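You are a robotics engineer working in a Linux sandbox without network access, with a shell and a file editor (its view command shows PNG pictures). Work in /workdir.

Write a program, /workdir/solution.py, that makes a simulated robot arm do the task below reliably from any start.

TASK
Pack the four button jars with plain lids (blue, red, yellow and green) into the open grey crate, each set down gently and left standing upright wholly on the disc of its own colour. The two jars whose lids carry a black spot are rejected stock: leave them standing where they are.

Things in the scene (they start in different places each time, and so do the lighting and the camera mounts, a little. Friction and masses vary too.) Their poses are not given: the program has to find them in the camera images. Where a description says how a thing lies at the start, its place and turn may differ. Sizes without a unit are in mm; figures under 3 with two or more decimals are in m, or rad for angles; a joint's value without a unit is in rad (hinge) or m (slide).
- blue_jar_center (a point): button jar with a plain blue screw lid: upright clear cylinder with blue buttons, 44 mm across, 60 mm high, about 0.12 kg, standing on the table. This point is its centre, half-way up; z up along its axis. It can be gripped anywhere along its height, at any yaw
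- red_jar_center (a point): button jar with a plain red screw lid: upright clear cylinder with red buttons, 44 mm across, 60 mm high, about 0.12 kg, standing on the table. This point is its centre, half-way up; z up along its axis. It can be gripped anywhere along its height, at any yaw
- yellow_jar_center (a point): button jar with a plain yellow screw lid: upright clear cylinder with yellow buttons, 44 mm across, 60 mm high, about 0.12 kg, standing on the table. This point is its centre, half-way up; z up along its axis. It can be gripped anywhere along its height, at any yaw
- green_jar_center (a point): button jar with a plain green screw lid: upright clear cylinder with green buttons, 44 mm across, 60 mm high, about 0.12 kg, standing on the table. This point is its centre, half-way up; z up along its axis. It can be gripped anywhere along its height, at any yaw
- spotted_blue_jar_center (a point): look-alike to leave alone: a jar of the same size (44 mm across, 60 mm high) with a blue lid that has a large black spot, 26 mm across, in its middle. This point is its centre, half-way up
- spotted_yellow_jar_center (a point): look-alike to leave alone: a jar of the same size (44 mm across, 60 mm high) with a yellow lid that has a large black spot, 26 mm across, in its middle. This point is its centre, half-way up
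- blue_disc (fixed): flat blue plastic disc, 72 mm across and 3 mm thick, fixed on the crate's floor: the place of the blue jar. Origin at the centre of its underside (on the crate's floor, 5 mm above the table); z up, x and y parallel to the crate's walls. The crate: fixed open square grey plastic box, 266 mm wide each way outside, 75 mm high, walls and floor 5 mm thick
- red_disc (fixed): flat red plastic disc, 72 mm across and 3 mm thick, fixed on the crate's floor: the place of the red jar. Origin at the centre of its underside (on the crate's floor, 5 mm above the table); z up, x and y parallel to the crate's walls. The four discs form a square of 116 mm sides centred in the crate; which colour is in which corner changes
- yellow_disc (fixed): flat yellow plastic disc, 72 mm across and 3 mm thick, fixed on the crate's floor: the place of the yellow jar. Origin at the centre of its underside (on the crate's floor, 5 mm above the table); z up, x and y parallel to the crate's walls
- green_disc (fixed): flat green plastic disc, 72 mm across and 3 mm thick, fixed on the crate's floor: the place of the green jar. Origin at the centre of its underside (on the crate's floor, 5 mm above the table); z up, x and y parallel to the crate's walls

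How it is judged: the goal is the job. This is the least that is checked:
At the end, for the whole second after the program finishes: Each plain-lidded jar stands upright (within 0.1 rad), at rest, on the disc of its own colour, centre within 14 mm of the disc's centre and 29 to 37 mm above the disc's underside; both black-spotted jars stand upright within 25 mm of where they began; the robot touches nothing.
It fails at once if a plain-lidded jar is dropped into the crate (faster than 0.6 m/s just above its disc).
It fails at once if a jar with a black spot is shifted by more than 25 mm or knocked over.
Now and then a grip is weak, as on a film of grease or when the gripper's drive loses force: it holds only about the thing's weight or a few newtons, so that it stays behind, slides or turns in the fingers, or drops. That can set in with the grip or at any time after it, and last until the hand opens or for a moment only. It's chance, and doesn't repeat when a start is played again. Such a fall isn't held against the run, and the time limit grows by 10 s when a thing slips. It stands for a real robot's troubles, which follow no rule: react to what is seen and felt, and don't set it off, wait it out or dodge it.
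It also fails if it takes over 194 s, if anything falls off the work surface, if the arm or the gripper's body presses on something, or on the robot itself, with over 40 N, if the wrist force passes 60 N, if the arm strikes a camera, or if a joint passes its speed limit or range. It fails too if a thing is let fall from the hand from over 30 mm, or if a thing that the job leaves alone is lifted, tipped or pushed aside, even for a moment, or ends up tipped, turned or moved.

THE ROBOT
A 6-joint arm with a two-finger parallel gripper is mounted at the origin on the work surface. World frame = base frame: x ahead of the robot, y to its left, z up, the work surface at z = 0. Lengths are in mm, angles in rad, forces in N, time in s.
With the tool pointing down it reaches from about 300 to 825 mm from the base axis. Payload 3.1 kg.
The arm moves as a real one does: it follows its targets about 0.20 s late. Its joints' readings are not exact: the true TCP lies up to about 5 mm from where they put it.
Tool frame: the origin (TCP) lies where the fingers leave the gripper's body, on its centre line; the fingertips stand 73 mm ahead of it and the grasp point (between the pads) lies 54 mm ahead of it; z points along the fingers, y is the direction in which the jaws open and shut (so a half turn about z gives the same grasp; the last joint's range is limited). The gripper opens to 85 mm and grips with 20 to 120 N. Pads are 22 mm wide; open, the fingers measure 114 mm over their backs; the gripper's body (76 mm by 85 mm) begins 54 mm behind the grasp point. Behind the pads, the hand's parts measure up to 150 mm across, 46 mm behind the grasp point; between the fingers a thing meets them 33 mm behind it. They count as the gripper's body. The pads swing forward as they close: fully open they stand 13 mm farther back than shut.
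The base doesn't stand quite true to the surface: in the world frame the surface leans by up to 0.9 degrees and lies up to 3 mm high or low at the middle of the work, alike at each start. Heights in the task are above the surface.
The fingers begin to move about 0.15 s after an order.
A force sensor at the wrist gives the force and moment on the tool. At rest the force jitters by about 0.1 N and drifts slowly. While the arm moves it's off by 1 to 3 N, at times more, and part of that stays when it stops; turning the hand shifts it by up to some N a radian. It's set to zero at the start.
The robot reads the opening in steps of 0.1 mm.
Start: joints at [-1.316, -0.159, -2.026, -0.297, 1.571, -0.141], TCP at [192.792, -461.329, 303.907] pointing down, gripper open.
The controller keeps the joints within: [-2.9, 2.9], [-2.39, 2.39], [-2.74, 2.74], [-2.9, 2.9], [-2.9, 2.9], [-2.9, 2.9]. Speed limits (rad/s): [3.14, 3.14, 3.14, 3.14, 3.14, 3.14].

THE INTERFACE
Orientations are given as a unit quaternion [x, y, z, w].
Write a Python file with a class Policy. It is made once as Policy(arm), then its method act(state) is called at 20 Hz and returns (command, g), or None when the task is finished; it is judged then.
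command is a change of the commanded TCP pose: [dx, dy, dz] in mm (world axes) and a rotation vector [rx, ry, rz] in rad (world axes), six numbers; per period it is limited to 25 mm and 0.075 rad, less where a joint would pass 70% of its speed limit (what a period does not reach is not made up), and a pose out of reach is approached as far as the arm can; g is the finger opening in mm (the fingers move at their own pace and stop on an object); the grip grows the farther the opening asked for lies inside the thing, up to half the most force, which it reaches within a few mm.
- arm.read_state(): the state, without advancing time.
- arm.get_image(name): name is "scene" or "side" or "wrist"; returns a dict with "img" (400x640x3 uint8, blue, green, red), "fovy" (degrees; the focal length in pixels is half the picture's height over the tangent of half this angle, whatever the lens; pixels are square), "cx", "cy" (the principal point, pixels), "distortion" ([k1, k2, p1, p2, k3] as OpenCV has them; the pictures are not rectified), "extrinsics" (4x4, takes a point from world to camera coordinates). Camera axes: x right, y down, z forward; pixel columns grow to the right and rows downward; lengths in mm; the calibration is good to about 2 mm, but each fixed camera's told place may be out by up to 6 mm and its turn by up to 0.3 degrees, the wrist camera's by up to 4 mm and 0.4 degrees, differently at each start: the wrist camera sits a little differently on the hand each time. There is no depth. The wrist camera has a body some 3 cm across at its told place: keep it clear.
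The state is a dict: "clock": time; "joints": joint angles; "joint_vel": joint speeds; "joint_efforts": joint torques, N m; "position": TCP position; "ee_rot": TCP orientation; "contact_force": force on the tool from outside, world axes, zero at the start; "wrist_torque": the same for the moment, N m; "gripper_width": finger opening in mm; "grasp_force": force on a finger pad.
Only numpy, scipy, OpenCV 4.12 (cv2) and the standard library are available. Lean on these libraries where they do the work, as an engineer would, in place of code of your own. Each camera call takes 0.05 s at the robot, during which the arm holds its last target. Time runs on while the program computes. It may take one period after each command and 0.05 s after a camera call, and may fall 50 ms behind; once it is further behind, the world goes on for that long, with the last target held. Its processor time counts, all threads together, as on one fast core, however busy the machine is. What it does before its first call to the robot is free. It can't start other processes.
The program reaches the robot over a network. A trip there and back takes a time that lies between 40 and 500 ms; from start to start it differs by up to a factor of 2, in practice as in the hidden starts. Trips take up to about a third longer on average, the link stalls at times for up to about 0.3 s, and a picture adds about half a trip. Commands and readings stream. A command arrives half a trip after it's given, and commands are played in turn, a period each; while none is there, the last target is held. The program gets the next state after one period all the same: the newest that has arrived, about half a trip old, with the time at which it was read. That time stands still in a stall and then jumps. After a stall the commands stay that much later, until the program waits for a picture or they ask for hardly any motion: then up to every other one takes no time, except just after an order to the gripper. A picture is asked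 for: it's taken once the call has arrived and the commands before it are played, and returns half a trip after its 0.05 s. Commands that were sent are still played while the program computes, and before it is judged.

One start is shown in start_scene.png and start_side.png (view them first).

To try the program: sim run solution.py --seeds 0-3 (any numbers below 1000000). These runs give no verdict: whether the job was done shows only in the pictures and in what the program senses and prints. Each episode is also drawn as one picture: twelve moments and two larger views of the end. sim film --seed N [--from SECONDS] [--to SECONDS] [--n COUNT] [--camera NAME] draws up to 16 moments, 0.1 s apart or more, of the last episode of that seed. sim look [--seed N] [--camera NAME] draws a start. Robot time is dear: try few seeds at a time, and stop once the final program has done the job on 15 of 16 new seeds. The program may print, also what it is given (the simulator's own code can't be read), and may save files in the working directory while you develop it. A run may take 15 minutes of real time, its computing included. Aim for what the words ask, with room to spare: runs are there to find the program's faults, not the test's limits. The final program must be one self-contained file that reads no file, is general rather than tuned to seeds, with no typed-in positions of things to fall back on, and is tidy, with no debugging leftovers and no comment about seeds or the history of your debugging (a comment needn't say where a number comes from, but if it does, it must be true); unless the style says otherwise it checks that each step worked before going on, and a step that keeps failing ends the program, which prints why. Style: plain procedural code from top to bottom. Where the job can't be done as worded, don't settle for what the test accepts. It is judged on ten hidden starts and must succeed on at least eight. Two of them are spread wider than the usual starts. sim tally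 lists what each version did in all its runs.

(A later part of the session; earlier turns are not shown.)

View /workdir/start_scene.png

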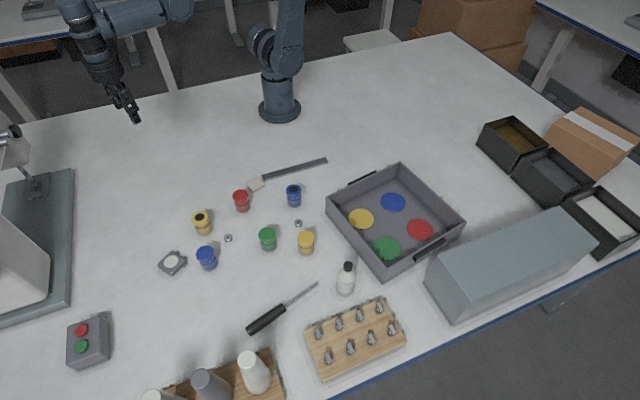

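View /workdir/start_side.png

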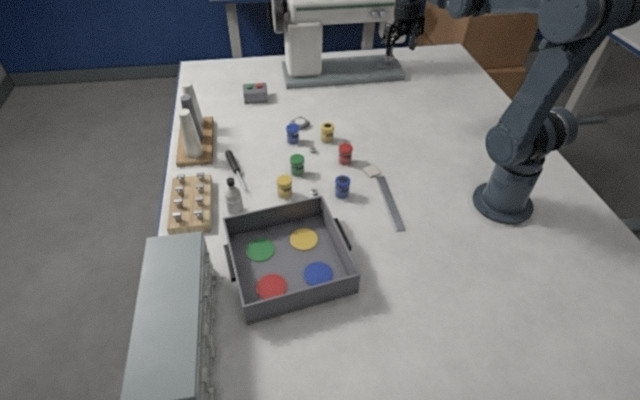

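```bash
cd /workdir; cat > solution.py <<'E'
"""Pack the four plain-lidded button jars onto the discs of their colours in the crate.

The fixed cameras give a rough layout, which the wrist camera refines. Each jar is then picked
from above, measured in the hand, lowered until it is felt to stand, and checked in a picture.
A jar that slips is looked for, stood up again if it has fallen over, and packed anew.

Lengths are in mm, angles in rad. A tool pose is [x, y, z, heading, tilt_x, tilt_y].
Whatever takes robot time is a generator that yields one command per period.
"""
from itertools import permutations
from types import SimpleNamespace

import cv2
import numpy as np
from scipy.optimize import least_squares
from scipy.spatial.transform import Rotation

cv2.setNumThreads(1)

PERIOD = 0.05
UP = np.array([0.0, 0.0, 1.0])

HUES = {"blue": (226, 13), "red": (0, 14), "yellow": (50, 12), "green": (133, 28)}  # degrees, +/-
JAR_COUNT = {"blue": 2, "red": 1, "yellow": 2, "green": 1}
JAR_RADIUS, JAR_HALF = 22.0, 30.0
LID = (22.3, 17.0, 30.0)        # radius, and extent along the axis from the jar's centre
BUTTONS = (19.0, -27.0, 8.0)
DISC_RADIUS, DISC_TOP, DISC_OFFSET = 36.0, 8.0, 58.0
CRATE_HALF, CRATE_HEIGHT, CRATE_WALL = 133.0, 75.0, 5.0
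BOTTLE_RADIUS, BOTTLE_CAP, BOTTLE_HEIGHT = 22.0, 105.0, 118.0

GRASP_AHEAD = 54.0              # from the TCP to the point between the pads
GRASP_RISE = 12.0               # a standing jar is gripped this far above its centre
SQUEEZE = 14.0                  # the opening asked for lies this far inside the jar
CAMERA_IN_TOOL = np.array([70.0, 22.0, -69.0])
CARRY_HEIGHT = 140.0            # of the grasp point; the jar's foot then clears the crate's walls
SURVEY_HEIGHT, SEARCH_HEIGHT = 390.0, 280.0     # of the TCP
MAX_TWIST = 1.9                 # heading against the arm's direction: keeps the last joint in range
MAX_TILT = 1.0
MIN_CLEARANCE = 2.5
TOUCH_FORCE, BUMP_FORCE = 3.0, 15.0
PLACE_TOLERANCE = 9.0
MAX_TRIES = 7                   # picks per jar

GRID_STEP = 4.0                 # maps of the table: rows along y, columns along x
GRID_X, GRID_Y = np.meshgrid(np.arange(150, 900, GRID_STEP), np.arange(-650, 650, GRID_STEP))
GRID = np.dstack([GRID_X, GRID_Y])
RING = np.exp(2j * np.pi * np.arange(32) / 32)


class Failure(Exception):
    """A step keeps failing; the program ends."""


# ---------------------------------------------------------------- geometry

def unit(v):
    return v / np.linalg.norm(v)


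def level(angle):
    return np.array([np.cos(angle), np.sin(angle), 0.0])


def bearing(v):
    return np.arctan2(v[1], v[0])


def wrap(angle):
    return (angle + np.pi) % (2 * np.pi) - np.pi


def apart(a, b):
    """Horizontal distance."""
    return np.hypot(a[0] - b[0], a[1] - b[1])


def turn_onto(a, b):
    """The shortest rotation that takes direction a to direction b."""
    return Rotation.align_vectors([b], [a])[0]


def rotation_of(pose):
    return Rotation.from_rotvec([pose[4], pose[5], 0]) * Rotation.from_euler("xz", [np.pi, pose[3]])


def pose_of(position, rotation):
    tilt = turn_onto(-UP, rotation.apply(UP))
    heading = bearing((tilt.inv() * rotation).apply([1, 0, 0]))
    heading = bearing(position) + wrap(heading - bearing(position))
    return np.r_[position, heading, tilt.as_rotvec()[:2]]


def reachable(pose):
    wrist = pose[:3] - 250 * rotation_of(pose).apply(UP)
    return (abs(pose[3] - bearing(wrist)) < MAX_TWIST and 310 < np.hypot(*wrist[:2]) < 800
            and np.hypot(*pose[:2]) > 260)


def cylinder(centre, axis, radius, low, high):
    """Points on the two end circles."""
    x, y, z = axis
    u = unit(np.array([z, 0, -x]) if abs(y) < 0.9 else np.array([0, -z, y]))
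    v = np.array([y * u[2] - z * u[1], z * u[0] - x * u[2], x * u[1] - y * u[0]])
    ring = centre + radius * (np.outer(RING.real, u) + np.outer(RING.imag, v))
    return np.vstack([ring + low * axis, ring + high * axis])


def jar_parts(centre, axis=UP):
    """The coloured parts of a jar."""
    return [cylinder(centre, axis, *LID), cylinder(centre, axis, *BUTTONS)]


def disc_parts(top):
    return [cylinder(top, UP, DISC_RADIUS, -3.0, 0.0)]


def half_height(axis):
    """How far a jar with this axis reaches below its centre."""
    return JAR_HALF * abs(axis[2]) + JAR_RADIUS * np.hypot(axis[0], axis[1])


# ---------------------------------------------------------------- what is known of the scene

def table_z(scene, xy):
    return scene.plane[0] + scene.plane[1] * (xy[0] - 500) + scene.plane[2] * xy[1]


def above_table(scene, xy, height):
    return np.array([xy[0], xy[1], table_z(scene, xy) + height])


def corner_offset(yaw, corner):
    return DISC_OFFSET * np.sqrt(2) * level(yaw + np.pi / 4 + corner * np.pi / 2)[:2]


def disc_top(scene, colour):
    return above_table(scene, scene.crate[:2] + corner_offset(scene.crate[2], scene.corners[colour]), DISC_TOP)


def outside_crate(scene, points):
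    """Horizontal distance from the crate's outer face; negative inside."""
    local = (points[..., :2] - scene.crate[:2]) @ np.c_[level(scene.crate[2]), level(scene.crate[2] + np.pi / 2)][:2]
    excess = np.abs(local) - CRATE_HALF
    return np.linalg.norm(np.maximum(excess, 0), axis=-1) + np.minimum(excess.max(axis=-1), 0)


def resting_centre(scene, xy, axis):
    """Centre of a jar that rests at xy, on the table or in the crate."""
    ground = DISC_TOP if outside_crate(scene, np.asarray(xy)) < 0 else 0.0
    return above_table(scene, xy, ground + half_height(axis))


def is_packed(scene, jar):
    return jar.axis[2] > 0.99 and apart(jar.centre, disc_top(scene, jar.colour)) < PLACE_TOLERANCE


def other_parts(scene, jar):
    """Everything else that has this jar's colour."""
    parts = disc_parts(disc_top(scene, jar.colour))
    for other in scene.jars:
        if other is not jar and other.colour == jar.colour:
            parts += jar_parts(other.centre, other.axis)
    return parts


# ---------------------------------------------------------------- pictures

def make_view(shot):
    """Rectify a picture and split it into colour masks."""
    height, width = shot["img"].shape[:2]
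    focal = height / 2 / np.tan(np.radians(shot["fovy"]) / 2)
    K = np.array([[focal, 0, shot["cx"]], [0, focal, shot["cy"]], [0, 0, 1]])
    maps = cv2.initUndistortRectifyMap(K, np.asarray(shot["distortion"], float), None, K, (width, height), cv2.CV_32FC1)
    image = cv2.remap(shot["img"], *maps, cv2.INTER_LINEAR, borderMode=cv2.BORDER_REPLICATE)
    image = cv2.GaussianBlur(image.astype(np.float32), (0, 0), 0.8)

    sample = image[::8, ::8].reshape(-1, 3)
    sample = sample[np.ptp(sample, axis=1) < 0.2 * sample.max(axis=1)]
    white = np.median(sample[sample.sum(axis=1) >= np.median(sample.sum(axis=1))], axis=0)
    hue, saturation, value = cv2.split(cv2.cvtColor(image / white, cv2.COLOR_BGR2HSV))
    chroma = saturation * value
    coloured = (saturation > 0.1) & (chroma > 0.075) & (chroma > 0.5 * cv2.dilate(chroma, np.ones((5, 5))))
    masks = {}
    for colour, (middle, spread) in HUES.items():
        offset = np.abs(hue - middle)
        mask = (coloured & ((offset < spread) | (offset > 360 - spread))).astype(np.uint8)
        blobs = cv2.findContours(mask, cv2.RETR_EXTERNAL, cv2.CHAIN_APPROX_NONE)[0]
        masks[colour] = cv2.drawContours(np.zeros_like(mask), [b for b in blobs if len(b) > 25], -1, 1, cv2.FILLED)
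    told = np.asarray(shot["extrinsics"], float)
    return SimpleNamespace(K=K, told=told, extrinsics=told, masks=masks, chroma=chroma, value=value,
                           dark=((value < 0.33) & ~coloured).astype(np.uint8), clear=np.ones((height, width), np.uint8))


def make_wrist_view(shot, mount):
    """A view whose extrinsics are corrected by the mount error, with the hand masked out."""
    view = make_view(shot)
    view.extrinsics = mount @ view.told
    hand = view.dark.copy()
    hand[:int(0.6 * len(hand))] = 0
    labels = cv2.connectedComponents(cv2.dilate(hand, np.ones((9, 9))))[1]
    view.clear[np.isin(labels, labels[-1][labels[-1] > 0])] = 0
    view.clear[:3] = view.clear[-3:] = view.clear[:, :3] = view.clear[:, -3:] = 0
    return view


def in_camera(view, points):
    return points @ view.extrinsics[:3, :3].T + view.extrinsics[:3, 3]


def project(view, points):
    rays = in_camera(view, points) @ view.K.T
    return rays[..., :2] / np.maximum(rays[..., 2:], 1.0)


def pixels_per_mm(view, point):
    return view.K[0, 0] / max(in_camera(view, point)[2], 1.0)


def back_project(view, pixel, z):
    camera = np.linalg.inv(view.extrinsics)
    ray = camera[:3, :3] @ np.linalg.solve(view.K, [pixel[0], pixel[1], 1.0])
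    return camera[:3, 3] + ray * (z - camera[2, 3]) / ray[2]


def in_sight(view, point):
    u, v = np.round(project(view, point)).astype(int)
    return 0 <= v < view.clear.shape[0] and 0 <= u < view.clear.shape[1] and view.clear[v, u] > 0


def on_grid(view, image, z):
    """An image laid onto the table map, as if all it shows were at height z."""
    plane = np.array([[GRID_STEP, 0, GRID_X[0, 0]], [0, GRID_STEP, GRID_Y[0, 0]], [0, 0, z], [0, 0, 1]])
    return cv2.warpPerspective(image.astype(np.float32), view.K @ view.extrinsics[:3] @ plane, GRID_X.shape[::-1],
                               flags=cv2.INTER_LINEAR | cv2.WARP_INVERSE_MAP)


def round_mean(grid, radius):
    size = 2 * int(radius / GRID_STEP) + 1
    kernel = cv2.getStructuringElement(cv2.MORPH_ELLIPSE, (size, size)).astype(np.float32)
    return cv2.filter2D(grid, -1, kernel / kernel.sum(), borderType=cv2.BORDER_CONSTANT)


def peak(grid):
    index = np.unravel_index(np.argmax(grid), grid.shape)
    return GRID[index].copy(), grid[index]


def silhouette(view, parts):
    mask = np.zeros_like(view.clear)
    for part in parts:
        corners = np.round(16 * np.clip(project(view, part), -5000, 5000)).astype(np.int32)
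        cv2.fillConvexPoly(mask, cv2.convexHull(corners), 1, shift=4)
    return mask


def outline_gap(view, pixels, parts):
    """Signed distance, in pixels, from the joint outline of convex parts; positive outside."""
    gaps = []
    for part in parts:
        corners = project(view, part)
        hull = corners[cv2.convexHull(corners.astype(np.float32), returnPoints=False).ravel()]
        edges = np.roll(hull, -1, axis=0) - hull
        normals = edges[:, ::-1] * [1, -1] / (np.linalg.norm(edges, axis=1, keepdims=True) + 1e-9)
        gaps.append((pixels @ normals.T - (hull * normals).sum(axis=1)).max(axis=1))
    return np.min(gaps, axis=0)


def outline_near(view, colour, parts, others, reach):
    """Outline pixels of a colour within reach (mm) of the parts, leaving out those of other things."""
    blobs = cv2.findContours(view.masks[colour], cv2.RETR_EXTERNAL, cv2.CHAIN_APPROX_NONE)[0]
    pixels = np.vstack([np.zeros((0, 2), int)] + [blob[::3, 0] for blob in blobs])
    pixels = pixels[view.clear[pixels[:, 1], pixels[:, 0]] > 0].astype(float)
    scale = pixels_per_mm(view, parts[0].mean(axis=0))
    gap = outline_gap(view, pixels, parts)
    keep = np.abs(gap) < reach * scale
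    if others:
        keep &= outline_gap(view, pixels, others) > np.clip(gap, 2.0 * scale, 8.0 * scale)
    return pixels[keep]


def fit_outline(views, colour, model, start, others, reaches=(16.0, 4.0), spread=None):
    """Adjust model(parameters) -> parts to the colour's outline; spread holds them near the start."""
    start = np.asarray(start, float)
    hold = 1 / np.asarray(spread if spread is not None else np.full(len(start), 50.0))
    found = start
    for reach in reaches:
        outlines = [outline_near(view, colour, model(found), others, reach) for view in views]

        def residuals(parameters):
            parts = model(parameters)
            gaps = [outline_gap(view, pixels, parts) + 0.5 for view, pixels in zip(views, outlines)]
            return np.concatenate(gaps + [(parameters - start) * hold])

        found = least_squares(residuals, found, loss="cauchy", f_scale=reach / 4, x_scale=1 / hold,
                              ftol=1e-3, max_nfev=15).x
    return found


def filled(view, colour, parts):
    """(share of the parts' silhouette that is in sight, share of that which has the colour)"""
    shape = silhouette(view, parts)
    whole = max(cv2.contourArea(cv2.convexHull(project(view, np.vstack(parts)).astype(np.float32))), 1.0)
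    seen = shape & view.clear
    count = cv2.countNonZero(seen)
    return count / whole, cv2.countNonZero(seen & view.masks[colour]) / max(count, 1)


def lid_plainness(view, jar):
    """Colour in the middle of the lid against that near its rim: about 1 if plain, about 0 if spotted."""
    def chroma_at(radius):
        pixels = project(view, cylinder(jar.centre, UP, radius, JAR_HALF, JAR_HALF)).astype(np.float32)
        return np.median(cv2.remap(view.chroma, pixels[None], None, cv2.INTER_LINEAR))
    return chroma_at(6.0) / max(chroma_at(17.5), 1e-3)


# ---------------------------------------------------------------- finding things

def rough_crate(scene, views):
    """Find the square of four discs in the fixed cameras."""
    fill = {colour: round_mean(sum(on_grid(view, view.masks[colour], DISC_TOP) for view in views) / len(views),
                               DISC_RADIUS) for colour in HUES}
    best = -1.0
    for yaw in np.radians(np.arange(0, 90, 5)):
        at_corner = {}
        for corner in range(4):
            shift = np.c_[np.eye(2), -corner_offset(yaw, corner) / GRID_STEP]
            for colour in HUES:
                at_corner[colour, corner] = cv2.warpAffine(fill[colour], shift, GRID_X.shape[::-1], flags=cv2.INTER_NEAREST)
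        for order in permutations(HUES):
            centre, score = peak(sum(at_corner[colour, corner] for corner, colour in enumerate(order)) / 4)
            if score > best:
                best, scene.crate = score, np.r_[centre, yaw]
                scene.corners = {colour: corner for corner, colour in enumerate(order)}
    return best > 0.45


def rough_jars(scene, views):
    """Find the six standing jars in the fixed cameras."""
    allowed = (outside_crate(scene, GRID) > 10) & (np.hypot(GRID_X, GRID_Y) < 830)
    scene.jars = []
    for colour, count in JAR_COUNT.items():
        masks = [view.masks[colour] & (1 - silhouette(view, disc_parts(disc_top(scene, colour)))) for view in views]
        for _ in range(count):
            score = 0
            for view, mask in zip(views, masks):
                lid, buttons = on_grid(view, mask, 55.0), on_grid(view, mask, 20.0)
                broad = np.clip(round_mean(buttons, 80.0) - 0.3, 0, 1)
                score = score + (0.6 * round_mean(lid, 22.0) + 0.4 * round_mean(buttons, 20.0) - 2 * broad) / len(views)
            xy, strength = peak(score * allowed)
            if strength < 0.35:
                return False
            jar = SimpleNamespace(colour=colour, centre=resting_centre(scene, xy, UP), axis=UP, plain=False, tries=0)
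            scene.jars.append(jar)
            allowed = allowed & (np.linalg.norm(GRID - xy, axis=2) > 2 * JAR_RADIUS)
            masks = [mask & (1 - silhouette(view, jar_parts(jar.centre))) for view, mask in zip(views, masks)]
    return True


def landmarks(scene):
    """The centres of the four discs' and of the six lids' top faces."""
    return np.array([disc_top(scene, colour) for colour in HUES] + [jar.centre + JAR_HALF * UP for jar in scene.jars])


def sight_landmarks(scene, view):
    """{landmark number: pixel} for the discs and lids that a view shows well."""
    colours = list(HUES) + [jar.colour for jar in scene.jars]
    tops = landmarks(scene)

    def parts_of(number, top):
        return disc_parts(top) if number < len(HUES) else jar_parts(top - JAR_HALF * UP)

    sightings = {}
    for number, (colour, top) in enumerate(zip(colours, tops)):
        if not in_sight(view, top):
            continue
        others = [part for k in range(len(tops)) if k != number and colours[k] == colour for part in parts_of(k, tops[k])]
        xy = fit_outline([view], colour, lambda xy: parts_of(number, np.r_[xy, top[2]]), top[:2], others, (25.0, 8.0, 3.0))
        top = np.r_[xy, top[2]]
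        seen, fill = filled(view, colour, parts_of(number, top)[:1])
        if seen > 0.9 and fill > 0.85:
            sightings[number] = project(view, top)
    return sightings


def adjust_scene(scene, views, sightings):
    """Solve for the camera's mount error, the table's plane, the crate and the jars together."""
    def apply(p):
        scene.mount = np.eye(4)
        scene.mount[:3, :3], scene.mount[:3, 3] = Rotation.from_rotvec(p[3:6]).as_matrix(), p[:3]
        scene.plane, scene.crate = p[6:9], p[9:12]
        for jar, xy in zip(scene.jars, p[12:].reshape(-1, 2)):
            jar.centre = above_table(scene, xy, JAR_HALF)
        for view in views:
            view.extrinsics = scene.mount @ view.told

    start = np.r_[np.zeros(9), scene.crate, np.ravel([jar.centre[:2] for jar in scene.jars])]
    spread = np.r_[[2.5] * 3, [0.004] * 3, 4.0, 0.01, 0.01, 30.0, 30.0, 0.3, [30.0] * (2 * len(scene.jars))]

    def residuals(p):
        apply(p)
        tops = landmarks(scene)
        errors = [project(view, tops[number]) - pixel
                  for view, seen in zip(views, sightings) for number, pixel in seen.items()]
        return np.r_[np.ravel(errors) / 0.7, (p - start) / spread]

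    apply(least_squares(residuals, start, loss="soft_l1", x_scale=spread, ftol=1e-4, max_nfev=25).x)


def mark_plain_jars(scene, views, sightings):
    for number, jar in enumerate(scene.jars, len(HUES)):
        jar.plain = np.median([lid_plainness(view, jar) for view, seen in zip(views, sightings) if number in seen]) > 0.5
    if sorted(jar.colour for jar in scene.jars if jar.plain) != sorted(HUES):
        raise Failure("the lids do not show one plain jar of each colour")


def find_bottles(scene, views):
    """Places of tall bottles, known by a cap that is dark in every view of it."""
    votes = sum(on_grid(view, view.dark & view.clear, BOTTLE_CAP) > 0.5 for view in views)
    against = sum(on_grid(view, view.clear & (1 - cv2.dilate(view.dark, np.ones((7, 7)))), BOTTLE_CAP) > 0.5 for view in views)
    caps = (votes >= 2) & (against == 0) & (outside_crate(scene, GRID) > 15)
    centres = cv2.connectedComponentsWithStats(caps.astype(np.uint8))[3][1:]
    return [GRID[0, 0] + GRID_STEP * centre for centre in centres]


def find_bare_spots(scene, views):
    """Places on the table that some view shows free of anything."""
    bare = np.zeros(GRID_X.shape, bool)
    for view in views:
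        edges = cv2.Canny(cv2.convertScaleAbs(view.value, alpha=150), 25, 50) > 0
        busy = cv2.dilate((edges | (view.value < 0.5) | (view.chroma > 0.12)).astype(np.uint8), np.ones((3, 3)))
        bare |= round_mean(on_grid(view, view.clear & (1 - busy), 5.0), 44.0) > 0.995
    bare &= outside_crate(scene, GRID) > 70
    return list(GRID[::8, ::8][bare[::8, ::8]])


def mismatch(views, jar, parts, others):
    """Area (in pixels) in which the colour masks disagree with the jar being made of these parts."""
    return sum(cv2.countNonZero((silhouette(view, parts + others) ^ view.masks[jar.colour]) & view.clear) for view in views)


def fit_resting_jar(scene, views, jar, xy, axis, reaches=(16.0, 4.0)):
    """Best (centre, axis) near the guess; a standing jar stays standing and a lying one lying."""
    def pose(p):
        direction = level(p[2]) if abs(axis[2]) < 0.5 else axis
        return resting_centre(scene, p[:2], direction), direction

    return pose(fit_outline(views, jar.colour, lambda p: jar_parts(*pose(p)), np.r_[xy[:2], bearing(axis)],
                            other_parts(scene, jar), reaches, [50.0, 50.0, 2.0]))


def confirm_jar(scene, view, jar):
    """Refine a jar's place in one view; False if the view does not show it about there."""
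    centre, axis = fit_resting_jar(scene, [view], jar, jar.centre, jar.axis)
    parts, others = jar_parts(centre, axis), other_parts(scene, jar)
    seen, fill = filled(view, jar.colour, parts[:1])
    shape = silhouette(view, parts)
    known = cv2.dilate(silhouette(view, parts + others), np.ones((7, 7)))
    stray = view.masks[jar.colour] & view.clear & cv2.dilate(shape, np.ones((41, 41))) & (1 - known)
    outline = outline_near(view, jar.colour, parts, others, 1.5)
    length = 3 * len(outline) / pixels_per_mm(view, centre)
    if seen < 0.5 or fill < 0.8 or length < 35 or stray.sum() > 0.1 * shape.sum() or apart(centre, jar.centre) > 20:
        return False
    jar.centre, jar.axis = centre, axis
    return True


def search_views(scene, views, jar):
    """Find a jar anywhere in the views, standing, lying or upside down; False if it is not in them."""
    others = other_parts(scene, jar)
    places = []
    for view in views:
        unexplained = view.masks[jar.colour] & view.clear & (1 - cv2.dilate(silhouette(view, others), np.ones((5, 5))))
        _, _, stats, centres = cv2.connectedComponentsWithStats(cv2.morphologyEx(unexplained, cv2.MORPH_CLOSE, np.ones((9, 9))))
        for area, pixel in sorted(zip(stats[1:, cv2.CC_STAT_AREA], map(tuple, centres[1:])), reverse=True):
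            place = back_project(view, pixel, 35.0)
            if (120 < area / pixels_per_mm(view, place) ** 2 < 6000 and np.hypot(*place[:2]) < 850
                    and all(apart(place, known) > 20 for known in places)):
                places.append(place)
    best, found = mismatch(views, jar, [], others), None
    for place in places[:4]:
        for axis in [UP, -UP] + [level(k * np.pi / 3) for k in range(6)]:
            centre, axis = fit_resting_jar(scene, views, jar, place, axis, (25.0, 6.0))
            parts = jar_parts(centre, axis)
            error = mismatch(views, jar, parts, others)
            if error < best and any(seen > 0.5 and fill > 0.7 for seen, fill in (filled(v, jar.colour, parts) for v in views)):
                best, found = error, (centre, axis)
    if found:
        jar.centre, jar.axis = found
    return found is not None


def measure_grip(scene, view, jar, tool, grip):
    """Refine the held jar's place in the tool frame: it can slide and turn between the pads."""
    rotation = rotation_of(tool)

    def in_tool(p):
        return grip.centre + [p[0], 0, p[1]], Rotation.from_rotvec([0, p[2], 0]).apply(grip.axis)

    def parts(p):
        centre, axis = in_tool(p)
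        return jar_parts(tool[:3] + rotation.apply(centre), rotation.apply(axis))

    others = other_parts(scene, jar)
    fits = [fit_outline([view], jar.colour, parts, [0, slide, 0], others, (12.0, 3.0), [4.0, 8.0, 0.1]) for slide in (0, 14, 28)]
    grip.centre, grip.axis = in_tool(min(fits, key=lambda p: mismatch([view], jar, parts(p), others)))


# ---------------------------------------------------------------- planning

def box_points(x, y, z):
    """Points on the faces of a box given by its three ranges."""
    axes = [np.linspace(low, high, int((high - low) / 9) + 2) for low, high in (x, y, z)]
    points = np.stack(np.meshgrid(*axes), axis=-1).reshape(-1, 3)
    return points[((points == points.min(axis=0)) | (points == points.max(axis=0))).any(axis=1)]


def hand_points(opening):
    """The hand's outer shape in the tool frame."""
    half = opening / 2
    advance = np.sqrt(57.5 ** 2 - (half - 5.5) ** 2) - 44       # the pads swing forward as they close
    finger = np.vstack([box_points((-11, 11), (half, half + 10), (45 + advance, 62 + advance)),
                        box_points((-14, 14), (half, half + 15), (32 + advance, 45 + advance)),
                        box_points((-14, 14), (half, half + 24), (20 + advance, 32 + advance)),
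                        box_points((-19, 19), (half, half + 33), (-30, 18 + advance))])
    return np.vstack([finger, finger * [1, -1, 1], box_points((-38, 38), (-43, 43), (-60, 0)),
                      CAMERA_IN_TOOL + box_points((-20, 20), (-20, 20), (-20, 20))])


def clearance(scene, jar, points):
    """Least distance of the points from the crate, the bottles and the jars other than this one."""
    height = points[:, 2] - table_z(scene, points.T)
    obstacles = [(np.abs(outside_crate(scene, points) + CRATE_WALL / 2) - CRATE_WALL / 2, CRATE_HEIGHT)]
    obstacles += [(apart(points.T, xy) - BOTTLE_RADIUS, BOTTLE_HEIGHT) for xy in scene.bottles]
    for other in scene.jars:
        if other is not jar:
            radius = JAR_RADIUS if abs(other.axis[2]) > 0.5 else np.hypot(JAR_RADIUS, JAR_HALF)
            top = other.centre[2] + half_height(other.axis) - table_z(scene, other.centre)
            obstacles.append((apart(points.T, other.centre) - radius, top))
    return min(np.where(height > top, np.hypot(np.maximum(beside, 0), height - top), beside).min() for beside, top in obstacles)


def grasp_options(jar):
    """(jaw direction, direction the fingers point in, grasp point, width, cost) for a resting jar."""
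    options = []
    if abs(jar.axis[2]) > 0.5:
        leans = [(0.0, 0), (0.25, 12), (-0.25, 12)] if jar.axis[2] > 0 else [(0.75, 0), (-0.75, 0), (0.0, 14)]
        for angle in np.radians(np.arange(0, 360, 7.5)):
            for lean, cost in leans:
                fingers = -np.cos(lean) * UP + np.sin(lean) * level(angle + np.pi / 2)
                options.append((level(angle), fingers, jar.centre + GRASP_RISE * UP, 2 * JAR_RADIUS, cost))
        return options
    across = np.cross(UP, jar.axis)
    for sign in (1, -1):
        for lean, cost in ((0.78, 0), (0.62, 2), (0.0, 14)):
            fingers = -np.cos(lean) * UP - np.sin(lean) * jar.axis
            options.append((sign * across, fingers, jar.centre + 4 * UP + 10 * lean * jar.axis, 2 * JAR_RADIUS, cost))
        for lean in (0.0, 0.3, -0.3):
            fingers = -np.cos(lean) * UP + np.sin(lean) * across
            options.append((sign * jar.axis, fingers, jar.centre + 5 * UP, 2 * JAR_HALF, 17))
    return options


def plan_grasp(scene, jar, heading):
    """The grasp with the most room around the hand, for the least turning; None if none has room."""
    best = None
    options = grasp_options(jar)
    for margin, narrow_cost in ((24.0, 0), (12.0, 8)):
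        hands = {width: hand_points(width + margin) for width in {option[3] for option in options}}
        for jaws, fingers, point, width, cost in options:
            if best is not None and best.score > 24 - cost - narrow_cost:
                continue
            rotation = Rotation.from_matrix(np.c_[np.cross(jaws, fingers), jaws, fingers])
            pose = pose_of(point - GRASP_AHEAD * fingers, rotation)
            if not reachable(pose):
                continue
            room = clearance(scene, jar, pose[:3] + rotation.apply(hands[width]))
            score = min(room, 24) - cost - narrow_cost - 2 * abs(pose[3] - heading)
            if room > MIN_CLEARANCE and (best is None or score > best.score):
                best = SimpleNamespace(pose=pose, width=width, opening=width + margin, room=room, score=score)
    return best


def plan_set_down(scene, jar, grip, tool):
    """Where and how to set the held jar down: on its disc if it can stand there, else on the table."""
    rotation = rotation_of(tool)
    axis = rotation.apply(grip.axis)
    flat = level(bearing(axis if abs(grip.axis[1]) > 0.5 else np.cross(UP, rotation.apply([0, 1, 0]))))
    for goal in (UP, flat, -flat, -UP):
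        turned = turn_onto(axis, goal) * rotation
        tilt = np.arccos(np.clip(-turned.apply(UP)[2], -1, 1))
        if tilt < MAX_TILT:
            break
    disc = disc_top(scene, jar.colour)
    spots = sorted(scene.spots, key=lambda xy: apart(xy, tool) + abs(np.hypot(*xy) - 520))[:25]
    choices = [([disc[:2]], 10)] if goal[2] > 0.5 and tilt < 0.4 else []
    hand = hand_points(grip.width + 18)
    for places, step in choices + [(spots, 45)]:
        best = None
        for xy in places:
            centre = resting_centre(scene, xy, goal)
            if clearance(scene, jar, cylinder(centre, goal, JAR_RADIUS, -JAR_HALF, JAR_HALF)) < 8:
                continue
            for angle in np.radians(np.arange(0, 360, step)):
                spin = Rotation.from_rotvec(angle * UP)
                pose = pose_of(centre - (spin * turned).apply(grip.centre), spin * turned)
                cost = 3 * abs(pose[3] - tool[3]) + 0.01 * apart(xy, tool)
                if abs(goal[2]) < 0.5:      # lying across the arm's direction, it can be stood up next
                    cost += 20 * abs(spin.apply(goal) @ level(bearing(xy)))
                if not reachable(pose) or (best is not None and best.score > 24 - cost):
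                    continue
                room = clearance(scene, jar, pose[:3] + (spin * turned).apply(hand))
                if goal[2] < 0.5:
                    room = min(room, clearance(scene, jar, centre[None]) - 90)
                if room > MIN_CLEARANCE and (best is None or min(room, 24) - cost > best.score):
                    best = SimpleNamespace(pose=pose, centre=centre, axis=spin.apply(goal), room=room, score=min(room, 24) - cost)
        if best is not None:
            return best
    return None


def plan_bend(scene, jar, start, end):
    """Sideways bend of a carry that keeps the load from passing over other things."""
    if apart(start, end) < 60:
        return np.zeros(2)
    along = np.linspace(0, 1, 40)[:, None]
    keep_off = [(other.centre, 70.0, 3.0 if other.plain else 8.0) for other in scene.jars if other is not jar]
    keep_off += [(xy, 110.0, 20.0) for xy in scene.bottles]

    def cost(bend):
        path = start[:2] + along * (end[:2] - start[:2]) + 4 * along * (1 - along) * bend
        radii = np.hypot(*path.T)
        total = np.linalg.norm(np.diff(path, axis=0), axis=1).sum()
        total += 50 * (max(0, radii.max() - max(radii[0], radii[-1], 620)) + max(0, min(radii[0], radii[-1], 340) - radii.min()))
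        return total + sum(weight * max(0, radius - apart(path.T, xy).min()) for xy, radius, weight in keep_off)

    sideways = level(bearing(end - start) + np.pi / 2)[:2]
    return min((size * sideways for size in np.arange(-120, 121, 15)), key=cost)


def at_carry_height(scene, pose):
    raised = pose.copy()
    raised[2] = table_z(scene, pose) + CARRY_HEIGHT - GRASP_AHEAD * rotation_of(pose).apply(UP)[2]
    return raised


def viewing_pose(xy, twist, height, aside=0.0):
    """Tool pose that shows xy in the part of the wrist picture which the fingers leave free."""
    heading = bearing(xy) + twist
    place = np.r_[xy[:2], 0] - (CAMERA_IN_TOOL[0] - 0.08 * height) * level(heading) + aside * level(heading + np.pi / 2)
    place *= np.clip(np.hypot(*place[:2]), 350, 680) / np.hypot(*place[:2])
    return np.r_[place[:2], height, heading, 0, 0]


# ---------------------------------------------------------------- moving

def measured_pose(robot):
    return pose_of(np.asarray(robot.state["position"], float), Rotation.from_quat(robot.state["ee_rot"]))


def force(robot):
    return np.array(robot.state["contact_force"], float)


def step_to(robot, pose):
    turn = (rotation_of(pose) * rotation_of(robot.target).inv()).as_rotvec()
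    command = np.r_[pose[:3] - robot.target[:3], turn]
    robot.target = pose.copy()
    yield command, robot.opening


def hold(robot, seconds):
    for _ in range(round(seconds / PERIOD)):
        yield np.zeros(6), robot.opening


def move(robot, goal, speed=350.0, bend=(0.0, 0.0), stop=None):
    """Move smoothly with the given top speed; False if stop() cut the move short."""
    start = robot.target
    distance = np.linalg.norm(goal[:3] - start[:3]) + np.linalg.norm(bend)
    angle = abs(goal[3] - start[3]) + 1.5 * np.linalg.norm(goal[4:] - start[4:])
    seconds = max(1.57 * distance / speed, 1.57 * angle / 1.25, np.sqrt(distance / 200), np.sqrt(angle), 0.2)
    for phase in np.linspace(0, np.pi, int(seconds / PERIOD) + 2)[1:]:
        if stop is not None and stop():
            return False
        share = (1 - np.cos(phase)) / 2
        pose = start + share * (goal - start)
        pose[:2] += 4 * share * (1 - share) * np.asarray(bend)
        yield from step_to(robot, pose)
    return True


def settle(robot, stop=None):
    """Wait until the readings show the arm at its target; False if they never do."""
    for _ in range(round(2.5 / PERIOD)):
        if stop is not None and stop():
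            return False
        if (np.linalg.norm(robot.state["position"] - robot.target[:3]) < 2.0
                and np.abs(robot.state["joint_vel"]).max() < 0.03):
            return True
        yield np.zeros(6), robot.opening
    return False


def look(robot, scene):
    """A wrist picture with the arm at rest. It also brings the target in line with the readings."""
    yield from hold(robot, 0.55)
    view = make_wrist_view(robot.arm.get_image("wrist"), scene.mount)
    yield from hold(robot, PERIOD)
    if np.abs(robot.state["joint_vel"]).max() < 0.01 and np.linalg.norm(robot.state["position"] - robot.target[:3]) > 1.5:
        robot.target = measured_pose(robot)
    return view


def look_from(robot, scene, pose):
    if robot.target[2] < 240 and apart(robot.target, pose) > 100:
        yield from move(robot, np.r_[robot.target[:2], 240, robot.target[3:]])
    yield from move(robot, pose)
    return (yield from look(robot, scene))


def set_fingers(robot, opening):
    """Order an opening and wait until the fingers have reached it or stopped on something."""
    robot.opening = opening
    before = robot.state["gripper_width"]
    last_width, since = before, robot.state["clock"]
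    for _ in range(round(3.0 / PERIOD)):
        yield np.zeros(6), opening
        width = robot.state["gripper_width"]
        if abs(width - last_width) > 0.3:
            last_width, since = width, robot.state["clock"]
        if abs(width - opening) < 1.5 or (abs(width - before) > 2 and robot.state["clock"] - since > 0.2):
            return


def holding(robot, grip):
    return abs(robot.state["gripper_width"] - grip.width) < 5


def touch_down(robot, pose, grip):
    """Creep down until the jar is felt to stand; False if nothing is felt well below the pose."""
    yield from hold(robot, 0.15)
    free = force(robot)[2]
    while robot.target[2] > pose[2] - 8 and holding(robot, grip):
        if force(robot)[2] - free > TOUCH_FORCE:
            yield from step_to(robot, np.r_[robot.target[:2], robot.state["position"][2] + 0.2, robot.target[3:]])
            return True
        yield from step_to(robot, robot.target - np.r_[0, 0, 4.0 * PERIOD, 0, 0, 0])
    yield from hold(robot, 0.8)
    return force(robot)[2] - free > TOUCH_FORCE


# ---------------------------------------------------------------- the job

def survey(robot, scene):
    """Find the crate, the jars and the room around them."""
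    for _ in range(3):
        fixed = [make_view(robot.arm.get_image(name)) for name in ("scene", "side")]
        if rough_crate(scene, fixed) and rough_jars(scene, fixed):
            break
    else:
        raise Failure("the fixed cameras do not show the crate and six jars")

    places = np.array([jar.centre for jar in scene.jars])
    middle = (places.min(axis=0) + places.max(axis=0)) / 2
    views, sightings = [], []
    for xy, twist, aside in ((middle, -0.9, -40), (scene.crate, -0.9, 40), (scene.crate, 0.9, 40), (middle, 0.9, -40)):
        views.append((yield from look_from(robot, scene, viewing_pose(xy, twist, SURVEY_HEIGHT, aside))))
        sightings.append(sight_landmarks(scene, views[-1]))
    for number, top in enumerate(landmarks(scene)):
        for twist in (0.6, -0.6):
            if not any(number in seen for seen in sightings):
                views.append((yield from look_from(robot, scene, viewing_pose(top, twist, SEARCH_HEIGHT, 80 * twist))))
                sightings.append(sight_landmarks(scene, views[-1]))
        if not any(number in seen for seen in sightings):
            raise Failure(f"the wrist camera does not confirm the disc or jar at {top.round()}")
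    adjust_scene(scene, views, sightings)
    mark_plain_jars(scene, views, sightings)
    scene.bottles = find_bottles(scene, fixed + views)
    scene.spots = find_bare_spots(scene, views) + [jar.centre[:2] for jar in scene.jars if jar.plain]


def search(robot, scene, jar):
    """Look for a jar that is not where it should be: near its last place first, then everywhere."""
    print(f"{robot.state['clock']:.0f} s: looking for the {jar.colour} jar")
    near = jar.centre
    for _ in range(3):
        twist = np.clip(robot.target[3] - bearing(near), -0.8, 0.8)
        views = []
        for aside in (-75, 75):
            pose = viewing_pose(near, twist + aside / 200, SEARCH_HEIGHT, aside)
            views.append((yield from look_from(robot, scene, pose)))
        if search_views(scene, views, jar):
            if apart(jar.centre, near) < 90:
                return
        else:
            yield from move(robot, viewing_pose(robot.home, 0.0, SURVEY_HEIGHT))
            yield from hold(robot, 0.3)
            if not search_views(scene, [make_view(robot.arm.get_image(name)) for name in ("scene", "side")], jar):
                jar.centre = np.r_[scene.crate[:2], 0]
        near = jar.centre
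    raise Failure(f"the {jar.colour} jar cannot be found")


def withdraw(robot, scene):
    yield from move(robot, at_carry_height(scene, robot.target), 200.0)


def pick(robot, scene, jar):
    """Grip the jar and lift it. Returns the grip, or None with the hand raised and empty."""
    grasp = None
    for _ in range(3):
        grasp = plan_grasp(scene, jar, robot.target[3])
        if grasp is None:
            raise Failure(f"there is no room to grip the {jar.colour} jar")
        robot.opening = grasp.opening
        planned = jar.centre
        over = at_carry_height(scene, grasp.pose)
        yield from move(robot, over + np.r_[0, 0, 15, 0, 0, 0], bend=np.zeros(2))
        if not confirm_jar(scene, (yield from look(robot, scene)), jar):
            return None
        grasp = plan_grasp(scene, jar, robot.target[3])
        if grasp is not None and abs(grasp.pose[3] - over[3]) < 0.4 and apart(jar.centre, planned) < 10:
            break
    else:
        return None

    robot.opening = grasp.opening
    free = force(robot)

    def bumped():
        return np.linalg.norm(force(robot) - free) > BUMP_FORCE

    yield from move(robot, grasp.pose + np.r_[0, 0, 62, 0, 0, 0], 200.0)
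    if not ((yield from move(robot, grasp.pose, 70.0, stop=bumped)) and (yield from settle(robot, bumped))):
        print(f"the hand did not get down to the {jar.colour} jar")
        yield from withdraw(robot, scene)
        return None
    yield from set_fingers(robot, grasp.width - SQUEEZE)
    to_tool = rotation_of(grasp.pose).inv()
    grip = SimpleNamespace(width=grasp.width, centre=to_tool.apply(jar.centre - grasp.pose[:3]), axis=to_tool.apply(jar.axis))
    if holding(robot, grip):
        yield from move(robot, at_carry_height(scene, grasp.pose), 150.0, stop=lambda: not holding(robot, grip))
        view = yield from look(robot, scene)
        if holding(robot, grip):
            measure_grip(scene, view, jar, robot.target, grip)
            return grip
    print(f"the {jar.colour} jar did not come with the hand")
    yield from set_fingers(robot, grasp.opening)
    yield from withdraw(robot, scene)
    return None


def place(robot, scene, jar, grip):
    """Carry the held jar and set it down. True if it is then seen where it was put."""
    def lost():
        return not holding(robot, grip)

    plan = plan_set_down(scene, jar, grip, robot.target)
    if plan is None:
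        raise Failure(f"there is no room to set the {jar.colour} jar down")
    sag = max(0.0, grip.centre[2] - GRASP_AHEAD - GRASP_RISE)
    over = at_carry_height(scene, plan.pose) + np.r_[0, 0, sag, 0, 0, 0]
    if sag > 4:
        yield from move(robot, robot.target + np.r_[0, 0, sag, 0, 0, 0], stop=lost)
    yield from move(robot, over, 260.0, plan_bend(scene, jar, robot.target, over), lost)
    standing = False
    if not lost():
        view = yield from look(robot, scene)
    if not lost():
        measure_grip(scene, view, jar, robot.target, grip)
        rotation = turn_onto(rotation_of(plan.pose).apply(grip.axis), plan.axis) * rotation_of(plan.pose)
        pose = pose_of(plan.centre - rotation.apply(grip.centre), rotation)
        free = force(robot)

        def stopped():
            return lost() or force(robot)[2] - free[2] > 2 * TOUCH_FORCE

        yield from move(robot, np.r_[pose[:2], pose[2] + 35, pose[3:]], 150.0, stop=stopped)
        if (yield from move(robot, pose + np.r_[0, 0, 6, 0, 0, 0], 45.0, stop=stopped)) and (yield from settle(robot, stopped)):
            standing = yield from touch_down(robot, pose, grip)
        elif not lost():
            yield from step_to(robot, np.r_[robot.target[:2], robot.state["position"][2], robot.target[3:]])
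        if not standing and not lost():
            print(f"the {jar.colour} jar was not felt to stand")
    if lost():
        print(f"the {jar.colour} jar has slipped from the hand")
        jar.centre, jar.axis = resting_centre(scene, robot.state["position"], plan.axis), plan.axis
    else:
        jar.centre, jar.axis = plan.centre, plan.axis
    yield from set_fingers(robot, grip.width + 18)
    yield from withdraw(robot, scene)
    return confirm_jar(scene, (yield from look(robot, scene)), jar)


def next_jar(scene):
    """A jar astray in the crate comes first; then the one whose disc is farthest from the jars."""
    waiting = [jar for jar in scene.jars if jar.plain and not is_packed(scene, jar)]
    if not waiting:
        return None
    middle = np.mean([jar.centre for jar in waiting], axis=0)
    return max(waiting, key=lambda jar: (outside_crate(scene, jar.centre) < 0, jar.tries > 0,
                                         apart(disc_top(scene, jar.colour), middle)))


def inspect(robot, scene):
    """Look at all four packed jars once more, and update any that has moved."""
    for jar in scene.jars:
        jar.seen = not jar.plain
    for aside in (150, -150):
        if not all(jar.seen for jar in scene.jars):
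            twist = np.clip(robot.target[3] - bearing(scene.crate), -1.2, 1.2)
            view = yield from look_from(robot, scene, viewing_pose(scene.crate, twist, SEARCH_HEIGHT, aside))
            for jar in scene.jars:
                jar.seen = jar.seen or confirm_jar(scene, view, jar)
    for jar in scene.jars:
        if not jar.seen:
            yield from search(robot, scene, jar)


def pack(robot):
    robot.target = robot.home = measured_pose(robot)
    scene = SimpleNamespace(plane=np.zeros(3), mount=np.eye(4))
    try:
        yield from survey(robot, scene)
        while (jar := next_jar(scene)) is not None:
            if jar.tries == MAX_TRIES:
                raise Failure(f"the {jar.colour} jar is not on its disc after {MAX_TRIES} tries")
            jar.tries += 1
            grip = yield from pick(robot, scene, jar)
            if grip is None or not (yield from place(robot, scene, jar, grip)):
                yield from search(robot, scene, jar)
            if next_jar(scene) is None:
                yield from inspect(robot, scene)
        offsets = {jar.colour: apart(jar.centre, disc_top(scene, jar.colour)) for jar in scene.jars if jar.plain}
        print("packed; mm off centre:", ", ".join(f"{colour} {offset:.1f}" for colour, offset in offsets.items()))
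    except Failure as failure:
        print("stopped:", failure)


class Policy:
    def __init__(self, arm):
        self.robot = SimpleNamespace(arm=arm, state=None, opening=85.0)
        self.steps = pack(self.robot)

    def act(self, state):
        self.robot.state = state
        return next(self.steps, None)
E
cat > t2.py <<'E'
import pickle,time,cv2,numpy as np
from solution import *
np.set_printoptions(precision=3,suppress=True,linewidth=170)
p,l=pickle.load(open('d/probe.pkl','rb'))
scene = SimpleNamespace(plane=np.zeros(3), mount=np.eye(4))
t=time.process_time()
def T(n):
    global t; print(n,round(time.process_time()-t,3)); t=time.process_time()
fx=[make_view(p[i][1]) for i in (0,1)];T('view')
print(rough_crate(scene,fx),scene.crate,scene.corners);T('crate')
print(rough_jars(scene,fx),[(j.colour,j.centre) for j in scene.jars]);T('jars')
vs=[make_wrist_view(p[i][1],scene.mount) for i in range(3,8)]
ss=[sight_landmarks(scene,v) for v in vs];T('sight')
adjust_scene(scene,vs,ss);T('adj')
print(scene.mount,scene.plane,scene.crate,[(j.colour,j.centre) for j in scene.jars])
for v,s in zip(vs,ss): print({k:(project(v,landmarks(scene)[k])-x).round(1).tolist() for k,x in s.items()})
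mark_plain_jars(scene,vs,ss); print([j.plain for j in scene.jars])
scene.bottles=find_bottles(scene,fx+vs);scene.spots=find_bare_spots(scene,vs); print(scene.bottles,len(scene.spots));T('b')
for j in scene.jars:
    if j.plain: print(plan_grasp(scene,j,0));T('g')
out=[]
for i,v in zip((3,4,5,7),(vs[0],vs[1],vs[2],vs[4])):
    o=cv2.resize(cv2.undistort(p[i][1]['img'],v.K,p[i][1]['distortion']),None,fx=1.5,fy=1.5)
    o[cv2.resize(v.clear,None,fx=1.5,fy=1.5)==0,2]=120
    parts=sum([jar_parts(j.centre) for j in scene.jars]+[disc_parts(disc_top(scene,c)) for c in HUES],[])
    for q in parts: cv2.polylines(o,[cv2.convexHull(((project(v,q)*1.5+.25)*16).astype(np.int32))],True,(255,0,255),1,cv2.LINE_AA,4)
    for s in scene.spots: cv2.circle(o,(project(v,np.r_[s,0])*1.5).astype(int),2,(0,255,0),-1)
    out.append(o)
cv2.imwrite('m.png',np.vstack([np.hstack(out[:2]),np.hstack(out[2:])]))
E
python3 t2.py
```

View /workdir/m.png

```text
view 0.032
True [550.    122.      1.396] {'blue': 0, 'green': 1, 'red': 2, 'yellow': 3}
crate 0.048
True [('blue', array([ 518., -106.,   30.])), ('blue', array([ 594., -102.,   30.])), ('red', array([ 590., -346.,   30.])), ('yellow', array([ 486., -354.,   30.])), ('yellow', array([ 542., -226.,   30.])), ('green', array([ 366., -270.,   30.]))]
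jars 0.056
sight 0.26
adj 0.094
[[ 1.    -0.009 -0.001  1.327]
 [ 0.009  1.     0.001  1.169]
 [ 0.001 -0.001  1.     0.582]
 [ 0.     0.     0.     1.   ]] [-0.68  -0.025 -0.001] [542.886 115.442   1.406] [('blue', array([ 510.244, -108.865,   29.145])), ('blue', array([ 585.047, -104.243,   27.296])), ('red', array([ 580.51 , -350.51 ,   27.583])), ('yellow', array([ 475.234, -357.814,   30.186])), ('yellow', array([ 533.488, -229.599,   28.657])), ('green', array([ 359.589, -271.509,   32.977]))]
{3: [-0.2, -0.5], 4: [0.0, -0.1], 5: [-0.0, 0.0], 8: [-0.2, 0.1], 9: [0.3, 0.2]}
{0: [-0.3, -0.0], 3: [0.3, 0.4], 4: [0.0, 0.2], 5: [0.1, 0.5], 6: [-0.0, 0.2], 7: [-0.1, 0.0], 8: [-0.4, 0.1], 9: [0.2, -0.4]}
{3: [0.5, 0.3], 4: [-0.2, 0.1], 5: [-0.0, -0.6], 6: [0.0, -0.1], 7: [0.1, -0.0], 8: [0.4, 0.1]}
{0: [-0.4, 0.1], 1: [0.1, -0.0], 2: [-0.1, -0.4], 3: [-0.2, 0.4], 4: [0.2, -0.5], 5: [-0.0, 0.3]}
{0: [-0.6, -0.0], 1: [0.0, -0.1], 2: [0.2, -0.9], 3: [-0.1, 0.4]}
[np.False_, np.True_, np.True_, np.False_, np.True_, np.True_]
[array([750.8, -70. ])] 111
b 0.033
namespace(pose=array([ 585.047, -104.243,   93.296,    0.785,    0.   ,    0.   ]), width=44.0, opening=68.0, room=np.float64(18.660450948906274), score=np.float64(17.089654622111375))
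g 0.046
namespace(pose=array([ 580.51 , -350.51 ,   93.583,   -0.   ,    0.   ,    0.   ]), width=44.0, opening=68.0, room=np.float64(40.46881806422394), score=np.float64(24.0))
g 0.025
namespace(pose=array([ 533.488, -229.599,   94.657,   -0.   ,    0.   ,    0.   ]), width=44.0, opening=68.0, room=np.float64(33.957917224309355), score=np.float64(24.0))
g 0.025
namespace(pose=array([ 359.589, -271.509,   98.977,   -0.   ,    0.   ,    0.   ]), width=44.0, opening=68.0, room=np.float64(76.40951680451327), score=np.float64(24.0))
g 0.024
```

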